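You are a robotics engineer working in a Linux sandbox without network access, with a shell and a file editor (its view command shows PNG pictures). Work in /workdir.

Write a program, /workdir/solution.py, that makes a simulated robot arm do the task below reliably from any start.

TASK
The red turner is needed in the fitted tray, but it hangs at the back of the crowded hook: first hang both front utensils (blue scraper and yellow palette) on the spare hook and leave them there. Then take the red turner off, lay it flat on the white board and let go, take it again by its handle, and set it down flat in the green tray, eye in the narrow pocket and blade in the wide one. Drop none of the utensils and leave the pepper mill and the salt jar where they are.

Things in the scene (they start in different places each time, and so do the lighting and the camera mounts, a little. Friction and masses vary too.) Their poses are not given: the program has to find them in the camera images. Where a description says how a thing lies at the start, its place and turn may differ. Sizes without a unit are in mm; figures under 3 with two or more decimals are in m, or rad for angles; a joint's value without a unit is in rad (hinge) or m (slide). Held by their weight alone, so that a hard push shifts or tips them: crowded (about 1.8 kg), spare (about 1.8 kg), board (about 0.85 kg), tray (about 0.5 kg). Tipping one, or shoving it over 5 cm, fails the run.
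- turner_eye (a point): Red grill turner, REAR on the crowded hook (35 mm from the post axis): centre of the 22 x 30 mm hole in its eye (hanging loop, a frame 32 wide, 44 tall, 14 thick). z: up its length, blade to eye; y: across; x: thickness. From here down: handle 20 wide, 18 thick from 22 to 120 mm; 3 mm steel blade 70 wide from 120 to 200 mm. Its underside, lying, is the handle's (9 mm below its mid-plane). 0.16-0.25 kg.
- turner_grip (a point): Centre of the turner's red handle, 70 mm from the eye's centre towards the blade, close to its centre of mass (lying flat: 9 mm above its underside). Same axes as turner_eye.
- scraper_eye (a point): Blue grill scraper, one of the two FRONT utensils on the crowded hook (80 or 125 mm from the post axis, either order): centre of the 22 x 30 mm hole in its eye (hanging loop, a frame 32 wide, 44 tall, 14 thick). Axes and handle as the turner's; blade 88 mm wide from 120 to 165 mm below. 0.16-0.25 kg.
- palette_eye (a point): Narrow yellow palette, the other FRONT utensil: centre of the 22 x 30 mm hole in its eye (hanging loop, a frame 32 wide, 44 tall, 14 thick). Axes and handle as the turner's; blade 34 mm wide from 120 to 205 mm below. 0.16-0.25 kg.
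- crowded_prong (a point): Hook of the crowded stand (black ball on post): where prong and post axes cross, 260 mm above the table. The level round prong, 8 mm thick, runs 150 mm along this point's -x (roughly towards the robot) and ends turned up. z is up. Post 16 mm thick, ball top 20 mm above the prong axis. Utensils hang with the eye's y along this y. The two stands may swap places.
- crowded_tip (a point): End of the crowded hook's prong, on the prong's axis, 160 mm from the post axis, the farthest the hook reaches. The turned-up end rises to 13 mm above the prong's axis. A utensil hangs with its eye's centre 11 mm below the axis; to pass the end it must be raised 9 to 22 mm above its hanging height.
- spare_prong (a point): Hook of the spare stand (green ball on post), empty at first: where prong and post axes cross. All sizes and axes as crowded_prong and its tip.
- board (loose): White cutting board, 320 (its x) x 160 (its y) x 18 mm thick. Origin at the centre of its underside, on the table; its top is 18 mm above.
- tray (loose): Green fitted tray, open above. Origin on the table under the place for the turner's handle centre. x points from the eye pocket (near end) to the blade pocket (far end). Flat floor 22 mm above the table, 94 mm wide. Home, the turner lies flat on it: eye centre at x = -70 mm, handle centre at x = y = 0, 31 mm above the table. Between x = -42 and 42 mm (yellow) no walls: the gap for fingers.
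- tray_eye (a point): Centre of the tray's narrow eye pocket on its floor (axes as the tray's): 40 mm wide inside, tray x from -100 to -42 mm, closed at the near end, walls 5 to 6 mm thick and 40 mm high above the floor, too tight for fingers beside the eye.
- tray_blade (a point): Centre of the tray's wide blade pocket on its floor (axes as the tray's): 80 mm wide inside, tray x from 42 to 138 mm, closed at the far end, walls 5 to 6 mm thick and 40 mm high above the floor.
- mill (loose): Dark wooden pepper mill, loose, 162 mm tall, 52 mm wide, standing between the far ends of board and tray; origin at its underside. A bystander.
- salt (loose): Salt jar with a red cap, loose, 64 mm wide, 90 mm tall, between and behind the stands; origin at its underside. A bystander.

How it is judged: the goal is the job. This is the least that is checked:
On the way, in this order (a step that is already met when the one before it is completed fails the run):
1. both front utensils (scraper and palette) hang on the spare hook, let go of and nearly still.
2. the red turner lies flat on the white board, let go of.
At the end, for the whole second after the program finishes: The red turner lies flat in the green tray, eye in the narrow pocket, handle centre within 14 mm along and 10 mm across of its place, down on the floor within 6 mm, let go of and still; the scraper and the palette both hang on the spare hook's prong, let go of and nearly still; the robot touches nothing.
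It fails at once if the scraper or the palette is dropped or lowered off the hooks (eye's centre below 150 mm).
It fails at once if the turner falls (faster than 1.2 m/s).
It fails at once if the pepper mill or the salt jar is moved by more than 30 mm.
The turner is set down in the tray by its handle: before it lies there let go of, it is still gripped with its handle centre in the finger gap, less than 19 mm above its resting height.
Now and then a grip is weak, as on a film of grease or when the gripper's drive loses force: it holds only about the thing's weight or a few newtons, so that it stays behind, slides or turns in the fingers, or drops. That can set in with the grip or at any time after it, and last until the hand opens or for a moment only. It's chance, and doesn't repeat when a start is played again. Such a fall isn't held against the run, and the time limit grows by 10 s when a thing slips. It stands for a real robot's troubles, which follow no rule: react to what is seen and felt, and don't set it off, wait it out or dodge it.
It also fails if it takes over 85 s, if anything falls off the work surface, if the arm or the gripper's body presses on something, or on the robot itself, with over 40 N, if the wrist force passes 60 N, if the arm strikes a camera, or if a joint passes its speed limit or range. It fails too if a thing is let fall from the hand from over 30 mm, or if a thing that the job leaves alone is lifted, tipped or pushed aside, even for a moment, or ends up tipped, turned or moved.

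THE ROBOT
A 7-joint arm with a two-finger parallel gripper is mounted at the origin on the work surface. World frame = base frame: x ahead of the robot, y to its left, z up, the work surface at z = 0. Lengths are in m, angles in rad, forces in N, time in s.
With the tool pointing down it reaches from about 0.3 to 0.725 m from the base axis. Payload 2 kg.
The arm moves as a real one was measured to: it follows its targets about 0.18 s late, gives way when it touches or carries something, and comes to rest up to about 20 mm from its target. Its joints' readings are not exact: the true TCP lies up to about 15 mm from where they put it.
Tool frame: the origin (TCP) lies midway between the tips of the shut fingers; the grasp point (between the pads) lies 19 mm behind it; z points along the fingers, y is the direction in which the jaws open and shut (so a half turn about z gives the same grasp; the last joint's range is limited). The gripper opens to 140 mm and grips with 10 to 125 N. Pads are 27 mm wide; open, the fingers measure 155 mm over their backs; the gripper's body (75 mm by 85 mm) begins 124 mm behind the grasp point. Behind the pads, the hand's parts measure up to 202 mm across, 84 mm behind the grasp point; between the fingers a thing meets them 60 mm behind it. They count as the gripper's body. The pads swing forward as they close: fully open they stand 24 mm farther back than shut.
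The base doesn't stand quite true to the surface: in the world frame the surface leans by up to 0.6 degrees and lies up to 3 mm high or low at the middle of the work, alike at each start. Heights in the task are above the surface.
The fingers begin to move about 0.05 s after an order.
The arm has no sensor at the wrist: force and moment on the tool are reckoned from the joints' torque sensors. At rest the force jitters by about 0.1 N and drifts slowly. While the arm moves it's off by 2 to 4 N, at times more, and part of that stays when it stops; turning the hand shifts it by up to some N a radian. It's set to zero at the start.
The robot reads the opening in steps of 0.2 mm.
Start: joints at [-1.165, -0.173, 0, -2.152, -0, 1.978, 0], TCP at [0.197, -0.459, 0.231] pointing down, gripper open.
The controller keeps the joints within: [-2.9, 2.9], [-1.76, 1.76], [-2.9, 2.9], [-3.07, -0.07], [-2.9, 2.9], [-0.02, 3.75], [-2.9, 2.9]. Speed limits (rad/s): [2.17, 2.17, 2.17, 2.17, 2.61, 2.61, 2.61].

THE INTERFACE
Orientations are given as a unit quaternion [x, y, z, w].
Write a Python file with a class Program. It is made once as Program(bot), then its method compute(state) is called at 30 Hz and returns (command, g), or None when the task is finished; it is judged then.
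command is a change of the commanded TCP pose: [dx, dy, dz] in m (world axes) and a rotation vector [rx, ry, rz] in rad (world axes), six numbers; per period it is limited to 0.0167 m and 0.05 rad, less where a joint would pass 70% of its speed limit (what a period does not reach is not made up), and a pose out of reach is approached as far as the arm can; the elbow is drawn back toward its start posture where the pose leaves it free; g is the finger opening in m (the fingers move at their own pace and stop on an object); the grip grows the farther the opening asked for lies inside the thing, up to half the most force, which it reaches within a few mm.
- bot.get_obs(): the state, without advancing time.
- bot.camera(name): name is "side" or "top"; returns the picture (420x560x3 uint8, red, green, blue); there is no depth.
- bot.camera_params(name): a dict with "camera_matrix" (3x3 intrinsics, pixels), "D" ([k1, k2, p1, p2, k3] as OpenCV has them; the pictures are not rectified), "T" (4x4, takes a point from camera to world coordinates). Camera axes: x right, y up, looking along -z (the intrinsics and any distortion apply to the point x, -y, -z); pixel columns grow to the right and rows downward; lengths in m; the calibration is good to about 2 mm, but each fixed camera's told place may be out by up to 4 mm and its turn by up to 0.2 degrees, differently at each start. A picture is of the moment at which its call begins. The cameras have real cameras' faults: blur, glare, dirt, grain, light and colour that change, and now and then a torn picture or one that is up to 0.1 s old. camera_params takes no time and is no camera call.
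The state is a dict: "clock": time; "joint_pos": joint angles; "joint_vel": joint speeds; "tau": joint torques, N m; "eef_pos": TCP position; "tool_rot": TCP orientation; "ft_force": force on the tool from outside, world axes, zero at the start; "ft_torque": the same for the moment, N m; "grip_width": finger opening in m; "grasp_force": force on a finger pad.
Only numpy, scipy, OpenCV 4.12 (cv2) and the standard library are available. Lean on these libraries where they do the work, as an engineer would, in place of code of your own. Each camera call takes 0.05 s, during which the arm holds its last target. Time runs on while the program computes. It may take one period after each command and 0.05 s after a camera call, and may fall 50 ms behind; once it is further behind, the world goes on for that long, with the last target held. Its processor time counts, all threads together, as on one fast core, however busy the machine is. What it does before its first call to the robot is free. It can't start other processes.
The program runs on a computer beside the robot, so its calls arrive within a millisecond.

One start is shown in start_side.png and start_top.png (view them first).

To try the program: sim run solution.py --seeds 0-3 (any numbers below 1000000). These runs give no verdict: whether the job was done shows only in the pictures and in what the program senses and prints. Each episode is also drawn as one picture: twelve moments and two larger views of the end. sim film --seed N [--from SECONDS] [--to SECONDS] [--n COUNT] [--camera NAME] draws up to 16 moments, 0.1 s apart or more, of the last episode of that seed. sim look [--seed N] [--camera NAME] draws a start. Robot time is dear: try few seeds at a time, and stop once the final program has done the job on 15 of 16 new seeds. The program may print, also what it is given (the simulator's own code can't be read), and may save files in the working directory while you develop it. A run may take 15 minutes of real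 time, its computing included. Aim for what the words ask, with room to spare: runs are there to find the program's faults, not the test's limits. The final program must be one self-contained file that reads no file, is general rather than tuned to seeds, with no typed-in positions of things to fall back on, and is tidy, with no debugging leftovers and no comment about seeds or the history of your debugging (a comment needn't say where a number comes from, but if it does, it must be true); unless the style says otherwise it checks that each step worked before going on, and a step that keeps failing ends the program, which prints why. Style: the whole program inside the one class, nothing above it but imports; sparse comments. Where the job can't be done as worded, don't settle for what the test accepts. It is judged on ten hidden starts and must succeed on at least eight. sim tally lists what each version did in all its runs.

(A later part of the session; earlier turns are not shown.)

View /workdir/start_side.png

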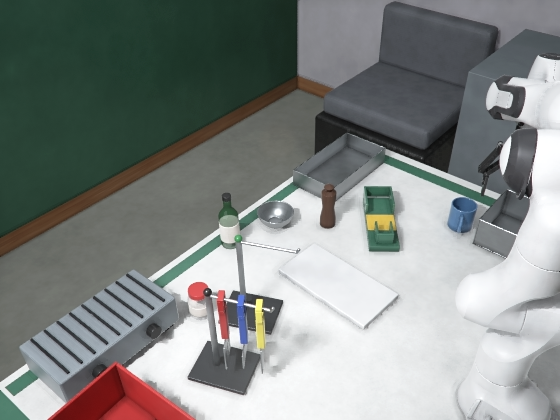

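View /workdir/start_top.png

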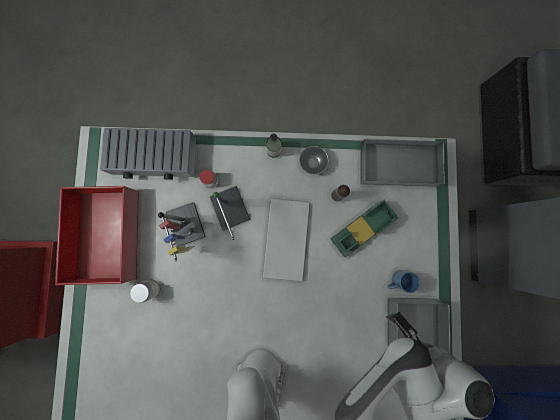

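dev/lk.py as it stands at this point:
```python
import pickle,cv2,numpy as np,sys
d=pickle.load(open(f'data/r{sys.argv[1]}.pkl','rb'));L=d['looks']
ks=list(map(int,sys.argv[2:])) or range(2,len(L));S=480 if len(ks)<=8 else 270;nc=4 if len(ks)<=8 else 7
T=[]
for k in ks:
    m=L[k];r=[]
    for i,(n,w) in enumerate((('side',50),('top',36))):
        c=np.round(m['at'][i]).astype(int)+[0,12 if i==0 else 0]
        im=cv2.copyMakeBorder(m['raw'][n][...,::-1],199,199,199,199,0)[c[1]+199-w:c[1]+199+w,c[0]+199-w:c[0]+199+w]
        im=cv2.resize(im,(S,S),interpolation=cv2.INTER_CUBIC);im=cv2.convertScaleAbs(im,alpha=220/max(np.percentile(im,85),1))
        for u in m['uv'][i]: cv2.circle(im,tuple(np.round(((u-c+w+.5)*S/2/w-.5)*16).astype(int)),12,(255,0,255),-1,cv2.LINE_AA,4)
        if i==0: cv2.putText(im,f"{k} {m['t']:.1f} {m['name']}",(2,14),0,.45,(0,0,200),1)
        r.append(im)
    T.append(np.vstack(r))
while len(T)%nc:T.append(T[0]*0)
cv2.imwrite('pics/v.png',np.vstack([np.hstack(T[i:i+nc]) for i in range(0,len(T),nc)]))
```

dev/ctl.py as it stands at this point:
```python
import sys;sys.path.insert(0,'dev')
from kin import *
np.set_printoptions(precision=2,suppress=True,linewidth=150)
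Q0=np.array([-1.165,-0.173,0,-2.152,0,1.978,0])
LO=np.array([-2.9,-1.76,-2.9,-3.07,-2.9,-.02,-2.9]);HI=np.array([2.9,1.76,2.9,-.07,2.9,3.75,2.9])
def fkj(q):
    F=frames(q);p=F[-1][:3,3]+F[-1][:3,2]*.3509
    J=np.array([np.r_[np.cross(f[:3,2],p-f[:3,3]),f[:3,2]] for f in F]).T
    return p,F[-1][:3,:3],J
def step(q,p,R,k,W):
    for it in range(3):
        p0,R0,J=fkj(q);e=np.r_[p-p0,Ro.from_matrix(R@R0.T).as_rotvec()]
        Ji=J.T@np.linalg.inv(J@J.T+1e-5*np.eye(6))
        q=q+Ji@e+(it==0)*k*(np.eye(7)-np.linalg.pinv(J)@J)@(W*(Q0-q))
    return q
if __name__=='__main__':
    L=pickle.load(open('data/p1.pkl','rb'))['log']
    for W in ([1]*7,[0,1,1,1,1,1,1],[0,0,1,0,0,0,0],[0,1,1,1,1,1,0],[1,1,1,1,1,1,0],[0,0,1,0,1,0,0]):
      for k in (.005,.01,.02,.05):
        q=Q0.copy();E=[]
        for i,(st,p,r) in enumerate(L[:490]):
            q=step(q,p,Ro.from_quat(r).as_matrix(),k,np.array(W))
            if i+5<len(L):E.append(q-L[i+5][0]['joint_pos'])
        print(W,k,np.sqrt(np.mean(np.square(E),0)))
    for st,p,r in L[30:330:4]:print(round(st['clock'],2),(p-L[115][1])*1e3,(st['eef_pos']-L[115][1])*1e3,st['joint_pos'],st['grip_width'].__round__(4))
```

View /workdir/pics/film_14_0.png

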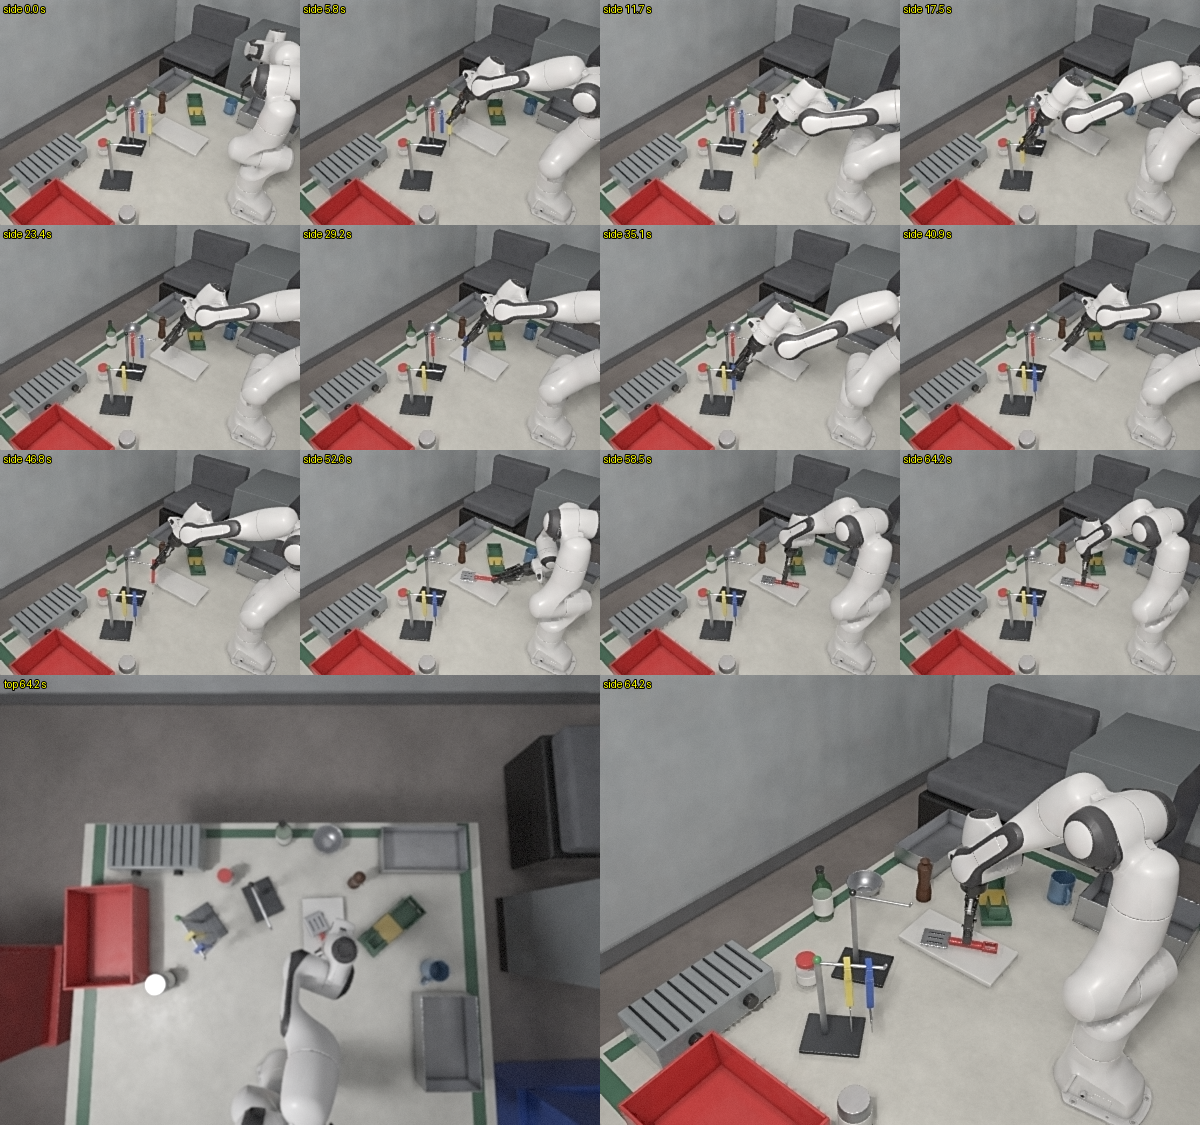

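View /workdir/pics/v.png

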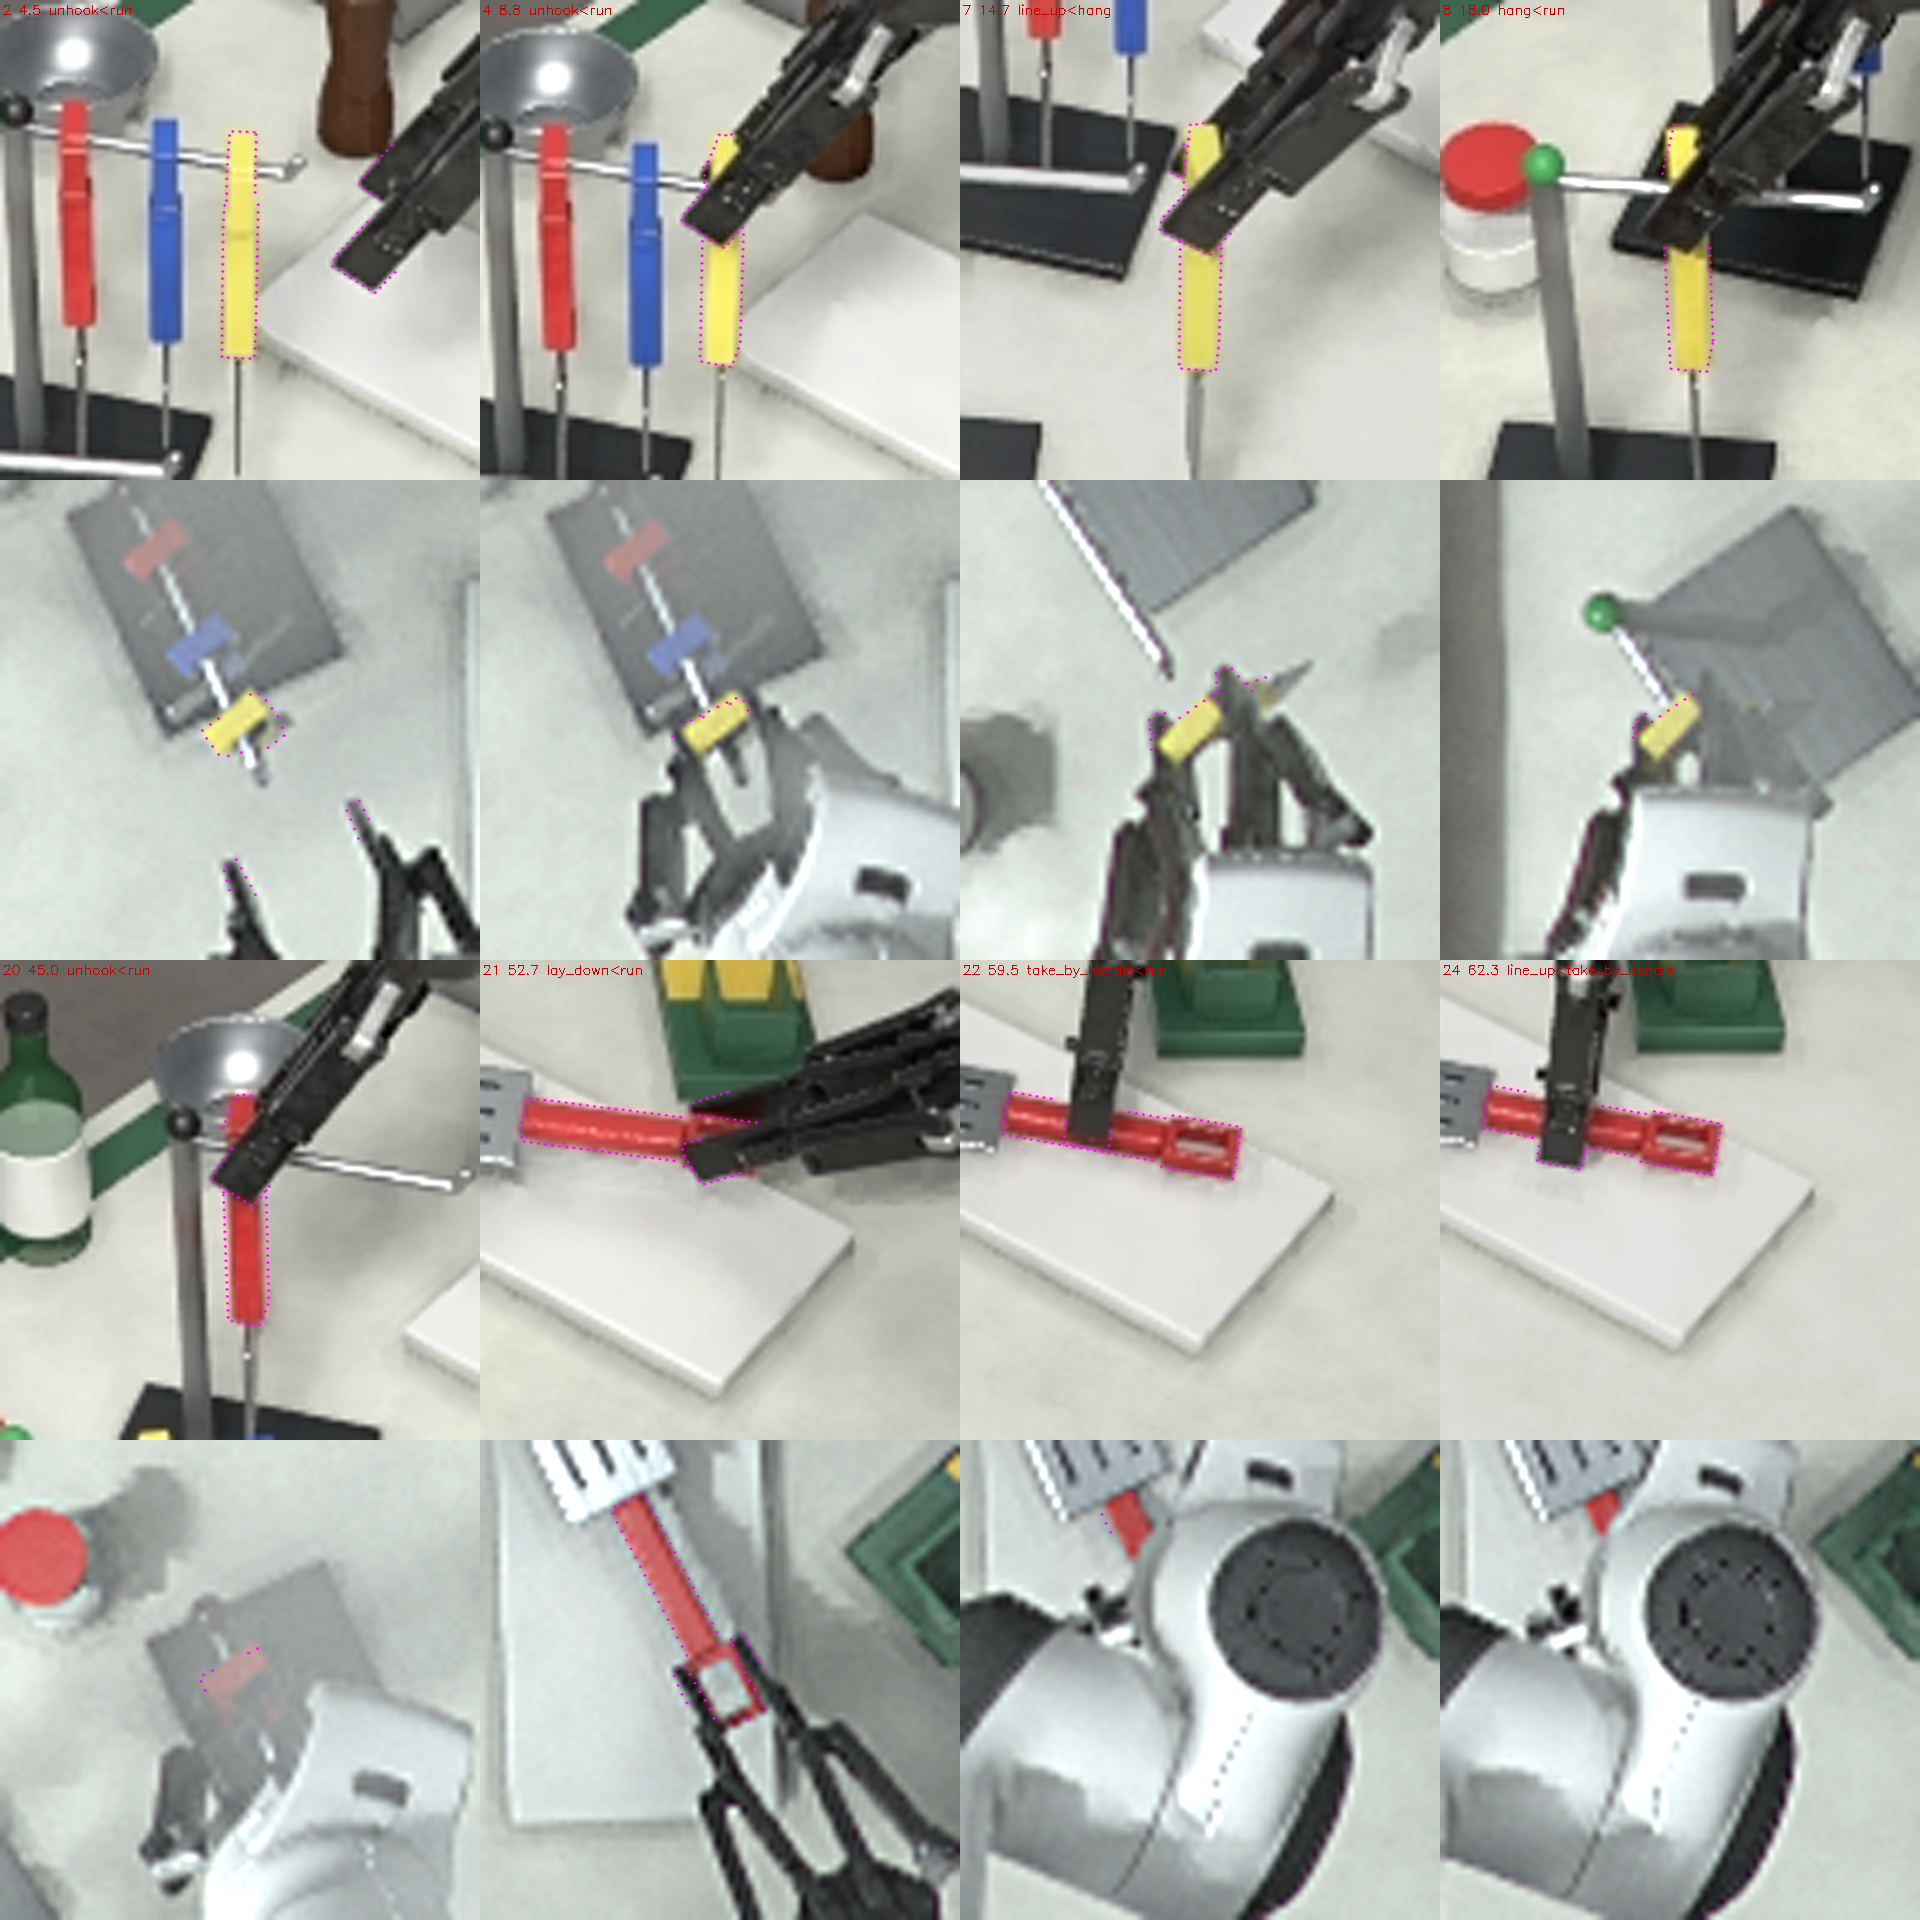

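```bash
cd /workdir; cat > dev/pl.py <<'E'
import pickle,cv2,numpy as np,sys
d=pickle.load(open(f'data/r{sys.argv[1]}.pkl','rb'));L=d['log']
t0,t1=(float(x) for x in sys.argv[2:4]) if len(sys.argv)>2 else (0,999)
L=[l for l in L if t0<=l[0]['clock']<=t1];t=np.array([l[0]['clock'] for l in L]);W=1900
X=((t-t[0])/(t[-1]-t[0])*(W-1))
def panel(Y,lim,name,g):
    im=np.full((230,W,3),255,np.uint8);Y=np.array(Y).reshape(len(t),-1)
    for v in np.arange(-lim,lim+1e-9,g): y=int(115-v/lim*113);cv2.line(im,(0,y),(W,y),(215,)*3 if abs(v)>1e-9 else (120,)*3)
    for s in range(int(t[0])+1,int(t[-1])+1):
        x=int((s-t[0])/(t[-1]-t[0])*W);cv2.line(im,(x,0),(x,230),(225,)*3)
        if t[-1]-t[0]<40 or s%2==0:cv2.putText(im,str(s),(x,226),0,.4,(0,0,0))
    for k in range(Y.shape[1]): cv2.polylines(im,[np.c_[X,115-np.clip(Y[:,k]/lim,-1,1)*113].astype(np.int32)],False,[(0,0,255),(0,160,0),(255,0,0)][k],1,cv2.LINE_AA)
    cv2.putText(im,f'{name} +-{lim}',(3,14),0,.5,(0,0,0));return im
P=np.array([l[1][:3,3] for l in L])
cv2.imwrite('pics/p.png',np.vstack([panel(np.gradient(P,axis=0)*30,.4,'vref',.1),panel([l[3][:3]*1e3 for l in L],8,'miss mm',2),panel([np.degrees(l[3][3:]) for l in L],3,'miss deg',1),panel([l[2][:3]*1e3 for l in L],30,'bias',10),panel([l[0]['ft_force'] for l in L],20,'F',5),panel([[l[0]['grip_width']*1e3,l[0]['grasp_force']] for l in L],80,'grip',20)]))
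prev=None;o=[]
for l in L:
    if l[4]!=prev: o.append(f"{l[0]['clock']:.1f} {l[4]}");prev=l[4]
print(' | '.join(o))
Q=np.array([l[0]['joint_pos'] for l in L]);print(Q.min(0).round(2),Q.max(0).round(2))
E
python3 dev/pl.py 1.1917
```

View /workdir/pics/p.png

```text
0.0 move | 2.5 unhook/go/move | 3.3 unhook/go/settle | 4.5 unhook/go/move | 5.6 unhook/go/settle | 6.8 unhook/grip | 7.2 unhook/grip/wait | 7.2 unhook/go/move | 7.7 unhook/go/settle | 8.8 unhook/move | 10.2 hang/go/move | 11.5 hang/go/settle | 12.4 hang/go/move | 12.9 hang/go/settle | 14.1 hang/line_up/go/move | 14.3 hang/line_up/go/settle | 14.7 hang/go/move | 16.8 hang/go/settle | 18.0 hang/go/move | 18.8 hang/go/settle | 19.2 hang/release/wait | 19.6 hang/move | 20.8 unhook/go/move | 22.1 unhook/go/settle | 23.2 unhook/go/move | 24.6 unhook/go/settle | 25.8 unhook/grip | 26.1 unhook/grip/wait | 26.2 unhook/go/move | 26.6 unhook/go/settle | 27.2 unhook/move | 29.2 hang/go/move | 30.4 hang/go/settle | 31.4 hang/go/move | 31.9 hang/go/settle | 33.1 hang/line_up/go/move | 33.3 hang/line_up/go/settle | 33.5 hang/go/move | 34.8 hang/go/settle | 36.0 hang/go/move | 36.6 hang/go/settle | 37.0 hang/release/wait | 37.4 hang/move | 38.2 unhook/go/move | 39.5 unhook/go/settle | 40.6 unhook/go/move | 42.4 unhook/go/settle | 43.6 unhook/grip | 44.0 unhook/grip/wait | 44.0 unhook/go/move | 44.5 unhook/go/settle | 45.0 unhook/move | 47.6 lay_down/go/move | 51.5 lay_down/go/settle | 52.7 lay_down/touch_down/touch_down/move | 54.3 lay_down/release/wait | 54.6 take_by_handle/go/move | 58.4 take_by_handle/go/settle | 59.5 take_by_handle/go/move | 60.1 take_by_handle/go/settle | 61.3 take_by_handle/line_up/go/move | 61.6 take_by_handle/line_up/go/settle | 62.3 take_by_handle/grip | 62.7 take_by_handle/grip/wait | 62.8 
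[-1.17 -0.91 -0.39 -2.93 -0.01  1.82 -1.04] [ 0.47  0.3   0.22 -1.94  1.47  2.73  1.75]
```

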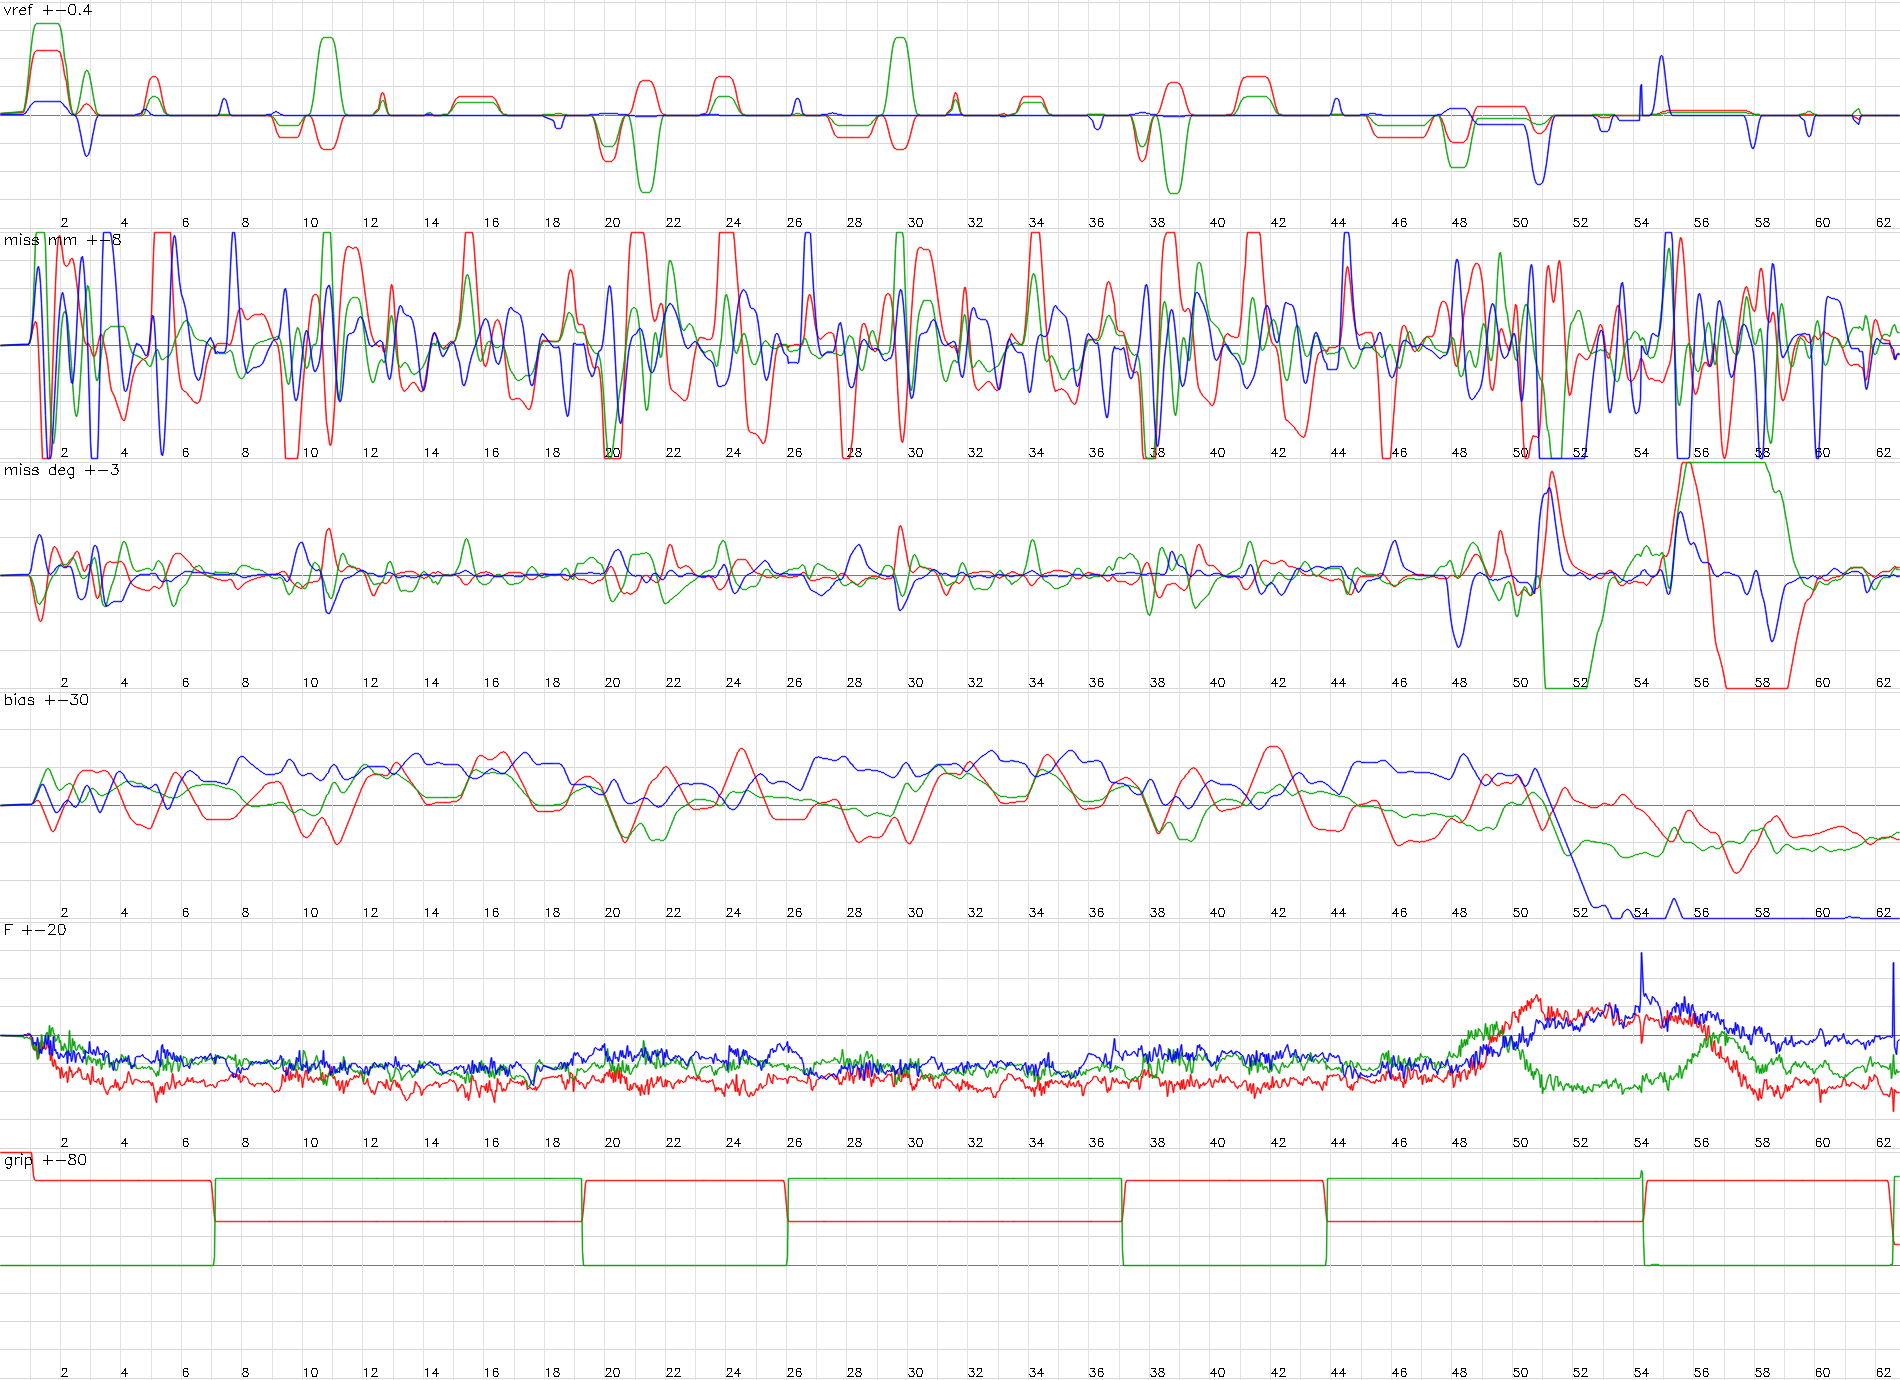

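```bash
cd /workdir; which gcc cc; cat > dev/ident.py <<'E'
import sys;sys.path.insert(0,'dev')
from ctl import *
from scipy.optimize import least_squares
np.set_printoptions(precision=3,suppress=True,linewidth=170)
def load():
    S=[]
    L=pickle.load(open('data/p1.pkl','rb'))['log'][:490]
    S.append(([l[0] for l in L],np.array([l[1] for l in L[1:]+L[-1:]]),Ro.from_quat([l[2] for l in L[1:]+L[-1:]]),np.zeros(len(L))))
    L=[l for l in pickle.load(open('data/r1.1917.pkl','rb'))['log'] if l[0]['clock']<50.3]
    cap=np.repeat([.005,.02],3);b=np.array([l[2]+.5*np.clip(l[3],-cap,cap) for l in L])
    S.append(([l[0] for l in L],np.array([l[1][:3,3] for l in L])+b[:,:3],Ro.from_rotvec(b[:,3:])*Ro.from_matrix([l[1][:3,:3] for l in L]),np.array([l[5] for l in L])*1.))
    return S
if __name__=='__main__':
  S=load()
  for dl in (.033,.066,.1,.133):
    E=[];Js=[];V=[];A=[];H=[];SG=[]
    for st,p,R,h in S:
        t=np.array([s['clock'] for s in st]);q=np.array([s['joint_pos'] for s in st]);v=np.array([s['joint_vel'] for s in st]);a=np.gradient(v,t,axis=0)
        k=np.interp(t-dl,t,np.arange(len(t)));i=np.floor(k).astype(int);j=np.minimum(i+1,len(t)-1);f=(k-i)[:,None]
        Rm=Ro.from_quat([s['tool_rot'] for s in st]);pm=np.array([s['eef_pos'] for s in st])
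        e=lambda i:np.c_[p[i]-pm,(R[i]*Rm.inv()).as_rotvec()]
        E.append(e(i)*(1-f)+e(j)*f);Js.append([fkj(x)[2] for x in q]);V.append(v);A.append(a);H.append(h)
    E,J,V,A,H=map(np.concatenate,(E,Js,V,A,H));w=np.repeat([1e3,200],3)
    use=np.linalg.norm(np.einsum('nij,nj->ni',J,V)[:,:3],axis=1)>.02
    E,J,V,A,H=(x[use] for x in (E,J,V,A,H));s=np.tanh(V/.01)
    X=np.concatenate([J*z[:,None,:] for z in (V,s,A,np.ones_like(V))]+[(J@J.transpose(0,2,1))[:,:,2:3]*H[:,None,None]],2)*w[:,None]
    c=np.linalg.lstsq(X.reshape(-1,29),(E*w).ravel())[0];print(dl,'diag',(E*w-X@c).std(0));print(c[:28].reshape(4,7),c[28])
    def res(x):
        Kq=np.exp(x[:7]);Dq=np.exp(x[7:14]);Kx=np.repeat(np.exp(x[14:16]),3);Dx=np.repeat(np.exp(x[16:18]),3)
        Jt=J.transpose(0,2,1);K=Jt*Kx@J+np.diag(Kq);D=Jt*Dx@J+np.diag(Dq)
        tau=np.einsum('nij,nj->ni',D,V)+s*x[18:25]+A*x[25:32]+x[32:39]+J[:,2]*2*H[:,None]
        return np.r_[((E-(J@np.linalg.solve(K,tau[...,None]))[...,0])*w).ravel(),(x[:18]-x0[:18])*5]
    x0=np.r_[np.log([40,30,50,25,35,25,10,4,6,5,5,3,2,1,400,15,37,2]),[.5]*7,[.3]*7,[0]*7]
    r=least_squares(res,x0);print('hyb',r.fun[:-18].reshape(-1,6).std(0));print(np.exp(r.x[:18]));print(r.x[18:].reshape(3,7))
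E
python3 dev/ident.py
```

```text
0.033 diag [4.965 3.483 4.645 1.629 2.357 1.676]
[[ 0.156  0.211  0.155  0.226  0.174  0.197  0.179]
 [ 0.008  0.01   0.004  0.005  0.01   0.013  0.022]
 [ 0.013  0.021  0.016  0.02   0.008  0.014  0.012]
 [-0.004 -0.     0.005  0.008 -0.002 -0.012  0.003]] 0.009198147717503404
hyb [3.047 3.15  2.985 1.496 1.393 1.408]
[319.637  43.612 111.735  70.78   78.975 104.981   4.116  56.782   8.403  19.186  19.39   14.578  18.514   0.676 209.6     3.687  18.749   0.751]
[[ 3.73   1.232  0.672  1.541  1.69   2.693  0.166]
 [ 6.77   1.44   2.684  2.462  0.679  1.583  0.083]
 [-2.231 -0.261  0.936  0.913  0.25  -0.864  0.008]]
0.066 diag [4.345 2.826 4.194 1.483 2.176 1.494]
[[ 0.129  0.188  0.127  0.201  0.148  0.17   0.148]
 [ 0.007  0.009  0.004  0.004  0.01   0.012  0.021]
 [ 0.009  0.017  0.011  0.015  0.006  0.01   0.007]
 [-0.003  0.     0.003  0.009 -0.003 -0.012  0.004]] 0.009062222248783423
hyb [2.434 2.483 2.621 1.335 1.207 1.156]
[256.258  42.334  94.631  66.459  66.91   89.16    3.303  38.459   7.339  13.847  16.483  10.397  13.04    0.453 211.124   4.296  16.118   0.704]
[[ 2.848  1.118  0.51   1.423  1.441  2.311  0.153]
 [ 4.142  1.152  1.719  1.762  0.376  0.907  0.043]
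 [-1.024 -0.256  0.525  0.928  0.045 -0.674  0.009]]
0.1 diag [3.864 2.379 3.857 1.394 2.039 1.404]
[[ 0.099  0.163  0.097  0.173  0.12   0.141  0.115]
 [ 0.007  0.008  0.003  0.004  0.009  0.012  0.021]
 [ 0.006  0.012  0.007  0.01   0.004  0.007  0.003]
 [-0.002  0.     0.002  0.009 -0.004 -0.012  0.005]] 0.008927478952328224
hyb [2.014 2.045 2.368 1.239 1.083 1.005]
[207.994  40.753  80.053  62.718  58.596  76.143   2.824  24.811   6.189   9.454  13.752   7.298   8.623   0.303 212.837   5.049  12.61    0.64 ]
[[ 2.23   1.     0.382  1.319  1.249  2.001  0.152]
 [ 2.304  0.87   1.013  1.134  0.187  0.418  0.013]
 [-0.278 -0.255  0.242  0.938 -0.102 -0.527  0.009]]
0.133 diag [3.541 2.135 3.646 1.353 1.947 1.369]
[[ 0.069  0.137  0.068  0.144  0.092  0.111  0.083]
 [ 0.006  0.008  0.003  0.004  0.008  0.012  0.021]
 [ 0.003  0.009  0.004  0.006  0.003  0.004 -0.001]
 [-0.001  0.     0.002  0.009 -0.005 -0.012  0.005]] 0.008808068781927796
hyb [1.819 1.833 2.235 1.196 1.028 0.965]
[174.532  39.158  69.595  60.319  55.534  67.062   2.801  15.239   5.074   6.171  11.414   5.223   5.358   0.212 214.347   5.821   8.371   0.54 ]
[[ 1.827  0.887  0.292  1.237  1.135  1.781  0.162]
 [ 1.143  0.625  0.568  0.623  0.086  0.107 -0.01 ]
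 [ 0.107 -0.257  0.081  0.948 -0.21  -0.432  0.011]]
which: no gcc in (/usr/local/sbin:/usr/local/bin:/usr/sbin:/usr/bin:/sbin:/bin)
which: no cc in (/usr/local/sbin:/usr/local/bin:/usr/sbin:/usr/bin:/sbin:/bin)
```

```bash
cd /workdir; cat > dev/plant.py <<'E'
import sys;sys.path.insert(0,'dev')
from ident import *
W=np.array([0,1,1,1,1,1,0])
MS=[4.97,.647,3.23,3.59,1.23,1.67,.735,1.1];CS=[(0,0,-.05),(0,-.029,0),(.027,.039,-.066),(-.053,.104,.027),(-.012,.041,-.038),(.06,-.014,-.01),(.01,0,.062),(0,0,.18)];IS=[.02,.015,.03,.025,.025,.004,.008,.003]
def mass(q):
    F=frames(q);M=np.zeros((7,7));Z=np.array([f[:3,2] for f in F]);O=np.array([f[:3,3] for f in F])
    for k in range(8):
        i=min(k,6);c=F[i][:3,:3]@CS[k]+O[i];Jv=np.cross(Z,c-O);Jv[i+1:]=0;Jw=Z.copy();Jw[i+1:]=0
        M+=MS[k]*Jv@Jv.T+IS[k]*Jw@Jw.T
    return M
X0=np.r_[np.log([40,30,50,25,35,25,10,4,6,5,5,3,2,1,400,15,37,2]),np.log([.6,.8,.5,.7,.4,.4,.2]),np.log([.1]*7),[0]*7,np.log(.004),np.log(.03),0]
def advance(X,q,v,qf,qc,J,M,h,T):
    e=np.exp(X);I=np.eye(7);Kx=np.repeat(e[:,14:16],3,1);Dx=np.repeat(e[:,16:18],3,1)
    K=(J.T*Kx[:,None])@J+e[:,:7,None]*I;D=(J.T*Dx[:,None])@J+e[:,7:14,None]*I;M=M+e[:,25:32,None]*I
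    n=max(1,round(T*120));dt=T/n;mv=lambda A,x:(A@x[...,None])[...,0]
    for _ in range(n):
        a=1-np.exp(-dt/e[:,40:41]);qf=[qf[0]+a*(qc-qf[0]),qf[1]];qf[1]=qf[1]+a*(qf[0]-qf[1])
        b=mv(M,v)+dt*(mv(K,qf[1]-q)-X[:,32:39]-J[2]*2*h);w=v
        for it in range(3):
            w=np.linalg.solve(M+dt*D+dt*(e[:,18:25]/np.sqrt(w*w+e[:,39:40]**2))[...,None]*I,b[...,None])[...,0]
        v=w;q=q+v*dt
    return q,v,qf
if __name__=='__main__':
    seq=[]
    for st,p,R,h in load():
        q=Q0.copy();o=[];Rm=R.as_matrix()
        for i in range(len(st)-1):
            q=step(q,p[i],Rm[i],.02,W);s=st[i+1]
            J=fkj(s['joint_pos'])[2];e=np.r_[p[i]-s['eef_pos'],(R[i]*Ro.from_quat(s['tool_rot']).inv()).as_rotvec()]
            o.append([q,J,mass(q),h[i],s['clock']-st[i]['clock'],e,None])
        seq.append(o)
    def run(X):
        r=[];w=np.repeat([1e3,200],3)
        for o in seq:
            q=np.tile(Q0,(len(X),1));v=q*0;qf=[q,q]
            for qc,_,M,h,T,e,_ in o:
                key=qc.tobytes();
                if key not in C: C[key]=fkj(qc)[2]
                q,v,qf=advance(X,q,v,qf,qc,C[key],M,h,T)
                r.append(((qc-q)@fkj((qc+q[0])/2)[2].T-e)*w)
        return np.array(r).transpose(1,0,2).reshape(len(X),-1)
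    C={};x=X0.copy()
    for it in range(10):
        r=run(np.vstack([x,x+np.eye(len(x))*.02]));A=(r[1:]-r[0]).T/.02;print(it,r[0].reshape(-1,6).std(0),flush=True)
        x=x-np.linalg.solve(A.T@A+np.eye(len(x))*(30+200/(it+1)),A.T@r[0]+30*(x-X0))
    print(np.exp(x[:32]),x[32:39],np.exp(x[39:]));np.save('data/plant.npy',x)
E
time OMP_NUM_THREADS=1 python3 dev/plant.py
```

```text
0 [4.352 5.796 2.682 1.888 1.854 3.564]
1 [1.639 1.927 2.378 1.035 0.834 1.498]
2 [1.658 1.696 2.058 0.829 0.554 0.794]
3 [1.297 1.487 1.974 0.785 0.541 0.522]
4 [1.301 1.466 1.896 0.786 0.522 0.515]
5 [1.285 1.468 1.883 0.788 0.523 0.512]
6 [1.287 1.462 1.872 0.791 0.524 0.51 ]
7 [1.285 1.458 1.868 0.79  0.526 0.509]
8 [1.285 1.453 1.865 0.79  0.528 0.509]
9 [1.283 1.45  1.863 0.79  0.529 0.508]
[106.91   41.443 123.528  64.337  56.998  50.751   4.679  11.179   6.118  13.611  13.37    8.338   5.862   0.5   232.881   7.169  26.153   1.086   1.345   1.228   0.994
   1.631   1.265   1.423   0.251   0.613   0.101   0.397   0.978   0.305   0.392   0.042] [ 0.866 -0.365 -0.583  1.204 -0.451 -0.231  0.026] [0.002 0.039 1.   ]

real	0m17.725s
user	0m17.658s
sys	0m0.048s
```

```bash
cd /workdir; cat > dev/tune.py <<'E'
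import sys;sys.path.insert(0,'dev')
from plant import *
xp=np.load('data/plant.npy');NULL=float(sys.argv[1]);FF=float(sys.argv[2])
L=[l for l in pickle.load(open('data/r1.1917.pkl','rb'))['log']]
keep=[];n=0
for l in L:
    n=n+1 if 'settle' in l[4] else 0;t=l[0]['clock']
    if n<=18 and (t<27 or 44<t):keep.append((l,n))
q=Q0.copy();S=[];prev=keep[0][0][1]
for l,n in keep:
    T=l[1];q=step(q,T[:3,3],T[:3,:3],.02,W);J=fkj(q)[2];Ji=np.linalg.pinv(J)
    dx=np.r_[T[:3,3]-prev[:3,3],Ro.from_matrix(T[:3,:3]@prev[:3,:3].T).as_rotvec()]*30;prev=T
    S.append((q,J,Ji,mass(q),l[5]*1.,n,dx,(np.eye(7)-Ji@J)@(W*(Q0-q))*.6*NULL))
QR=np.array([s[0] for s in S]);rng=np.random.default_rng(0)
# lag, kp, kd, ki, kp_r, ki_r, eps, kerr, leadfrac, a(7), b(7), c(7)
C0=np.r_[np.log([.2,.8,.05,2,.5,3,.02,1,.005]),[0]*7,[.7,.8,.35,.45,.8,1.1,2.],[0]*7];SG=np.r_[.1,[.4]*8,[.02]*7,[.2]*7,[.003]*7]
def sim(C,X,trace=False):
    B=len(C);e=np.exp(C[:,:9]);q=np.tile(Q0,(B,1));v=q*0;qf=[q,q];bias=np.zeros((B,6));last=bias;cost=np.zeros(B);tr=[];vp=np.zeros(7);lu=bias
    gp=np.repeat(e[:,[1,4]],3,1);gi=np.repeat(e[:,[3,5]],3,1);cap=np.repeat([1,4],3);w=np.repeat([1e3,150],3);vo=v
    for i,(qr,J,Ji,M,h,n,dx,nl) in enumerate(S):
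        k=np.maximum(i-e[:,0]*30,0);k0=k.astype(int);f=(k-k0)[:,None];ex=QR[k0]*(1-f)+QR[np.minimum(k0+1,i)]*f
        miss=(ex-q)@J.T;rate=(miss-last)*30;last=miss
        bias=bias+gi/30*np.clip(miss,-cap*e[:,8:9],cap*e[:,8:9])
        vr=Ji@dx;ar=(vr-vp)*30;vp=vr
        u=bias+gp*miss+e[:,2:3]*rate+FF*(C[:,9:16]*vr+C[:,23:30]*ar+.01*C[:,16:23]*np.tanh((vr+nl+e[:,7:8]*miss@Ji.T)/e[:,6:7]))@J.T
        q,v,qf=advance(X,q,v,qf,qr+u@Ji.T,J,M,h,1/30)
        sp=np.linalg.norm(dx[:3])+.15*np.linalg.norm(dx[3:]);m=miss*w
        if sp>.01: d=dx[:3]/(np.linalg.norm(dx[:3])+1e-9);m=m.copy();m[:,:3]-=.5*np.outer(m[:,:3]@d,d)
        cost+=np.minimum((m**2).sum(1),1e3)*(4 if n>8 else 1 if sp<.16 else .15)+.15*(((u-lu)*w)**2).sum(1);lu=u
        if trace:tr.append(miss[0]*w)
    return np.array(tr) if trace else cost/len(S)+e[:,0]*4
def plants(n):
    X=np.tile(xp,(n,1));X[:,18:25]+=rng.normal(0,.2,(n,7));X[:,:14]+=rng.normal(0,.08,(n,14));X[:,40]+=np.linspace(-.1,.3,n);X[:,32:39]+=rng.normal(0,.2,(n,7));return X
m=C0.copy();sg=SG.copy()
for it in range(30):
    N=70;C=m+sg*rng.normal(size=(N,len(m)));C[0]=m;X=plants(3)
    c=sim(np.repeat(C,3,0),np.tile(X,(N,1))).reshape(N,3).mean(1);el=C[np.argsort(c)[:14]]
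    sg=.7*sg+.3*np.sqrt(((el-m)**2).mean(0));m=el.mean(0)
    if it%6==0 or it==29:print(it,c[0].round(2),c.min().round(2),flush=True)
print(np.exp(m[:9]));print(m[9:].reshape(3,7))
t=sim(m[None],xp[None],True);n=np.array([s[5] for s in S]);print('rms',t.std(0),'at 9',np.linalg.norm(t[n==9,:3],axis=1).round(1),'at 15',np.linalg.norm(t[n==15,:3],axis=1).round(1))
E
export OMP_NUM_THREADS=1; (python3 dev/tune.py 0 1 >t1; ) & (python3 dev/tune.py 1 1 >t2) & (python3 dev/tune.py 0 0 >t3) & wait; cat t1 t2 t3; rm t1 t2 t3
```

```text
0 25.26 25.26
6 17.04 17.04
12 17.84 17.84
18 16.99 16.99
24 15.28 15.28
29 14.31 14.31
[0.25  1.339 0.061 2.126 1.119 2.74  0.014 1.419 0.003]
[[-0.031  0.031 -0.023  0.023  0.005 -0.013 -0.007]
 [ 0.403  0.979  0.344  0.781  1.049  0.964  1.77 ]
 [ 0.001 -0.001 -0.    -0.001 -0.002  0.    -0.003]]
rms [2.011 1.526 2.187 0.62  0.619 0.692] at 9 [3.3 1.8 3.2 1.  2.8 1.6 1.  0.9 2.6 1.2 1.7 3.2 2.2 1.5 0.3 2.7] at 15 [2.6 1.1 1.8 0.9 1.9 0.8 1.7 0.4 1.8 4.6 1.5 0.2 0.5]
0 25.02 25.02
6 17.25 17.25
12 20.15 17.32
18 16.81 16.81
24 14.45 14.45
29 13.92 13.9
[0.249 1.263 0.057 2.219 1.303 2.259 0.013 2.207 0.003]
[[-0.032  0.026 -0.015  0.018 -0.001 -0.021 -0.011]
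 [ 0.595  0.819  0.321  0.744  0.912  1.025  1.852]
 [ 0.001 -0.001 -0.001 -0.001 -0.001  0.    -0.003]]
rms [2.065 1.454 2.125 0.575 0.593 0.579] at 9 [2.9 1.9 2.7 1.4 1.8 1.  0.6 0.3 2.  0.8 1.2 3.6 1.8 1.6 0.9 2.6] at 15 [1.9 1.1 1.4 0.9 1.3 0.5 1.2 0.4 1.9 4.9 1.3 0.8 0.9]
0 29.41 18.41
6 19.07 16.74
12 17.34 17.21
18 18.63 18.5
24 17.24 17.16
29 17.36 17.26
[0.251 1.317 0.084 2.969 3.269 2.104 0.08  0.534 0.002]
[[-0.022  0.011  0.004  0.007  0.01  -0.028  0.01 ]
 [ 0.678  0.863  0.309  0.316  0.92   1.2    1.891]
 [-0.001 -0.003  0.001  0.002  0.004 -0.006 -0.002]]
rms [2.598 1.759 2.183 0.441 0.434 0.539] at 9 [4.6 1.2 3.3 2.6 3.4 0.8 0.8 1.3 1.9 1.8 1.9 3.7 3.  3.2 1.6 1.1] at 15 [3.1 0.9 2.3 2.2 1.7 1.  1.6 1.8 1.2 2.  2.1 1.5 1.5]
```

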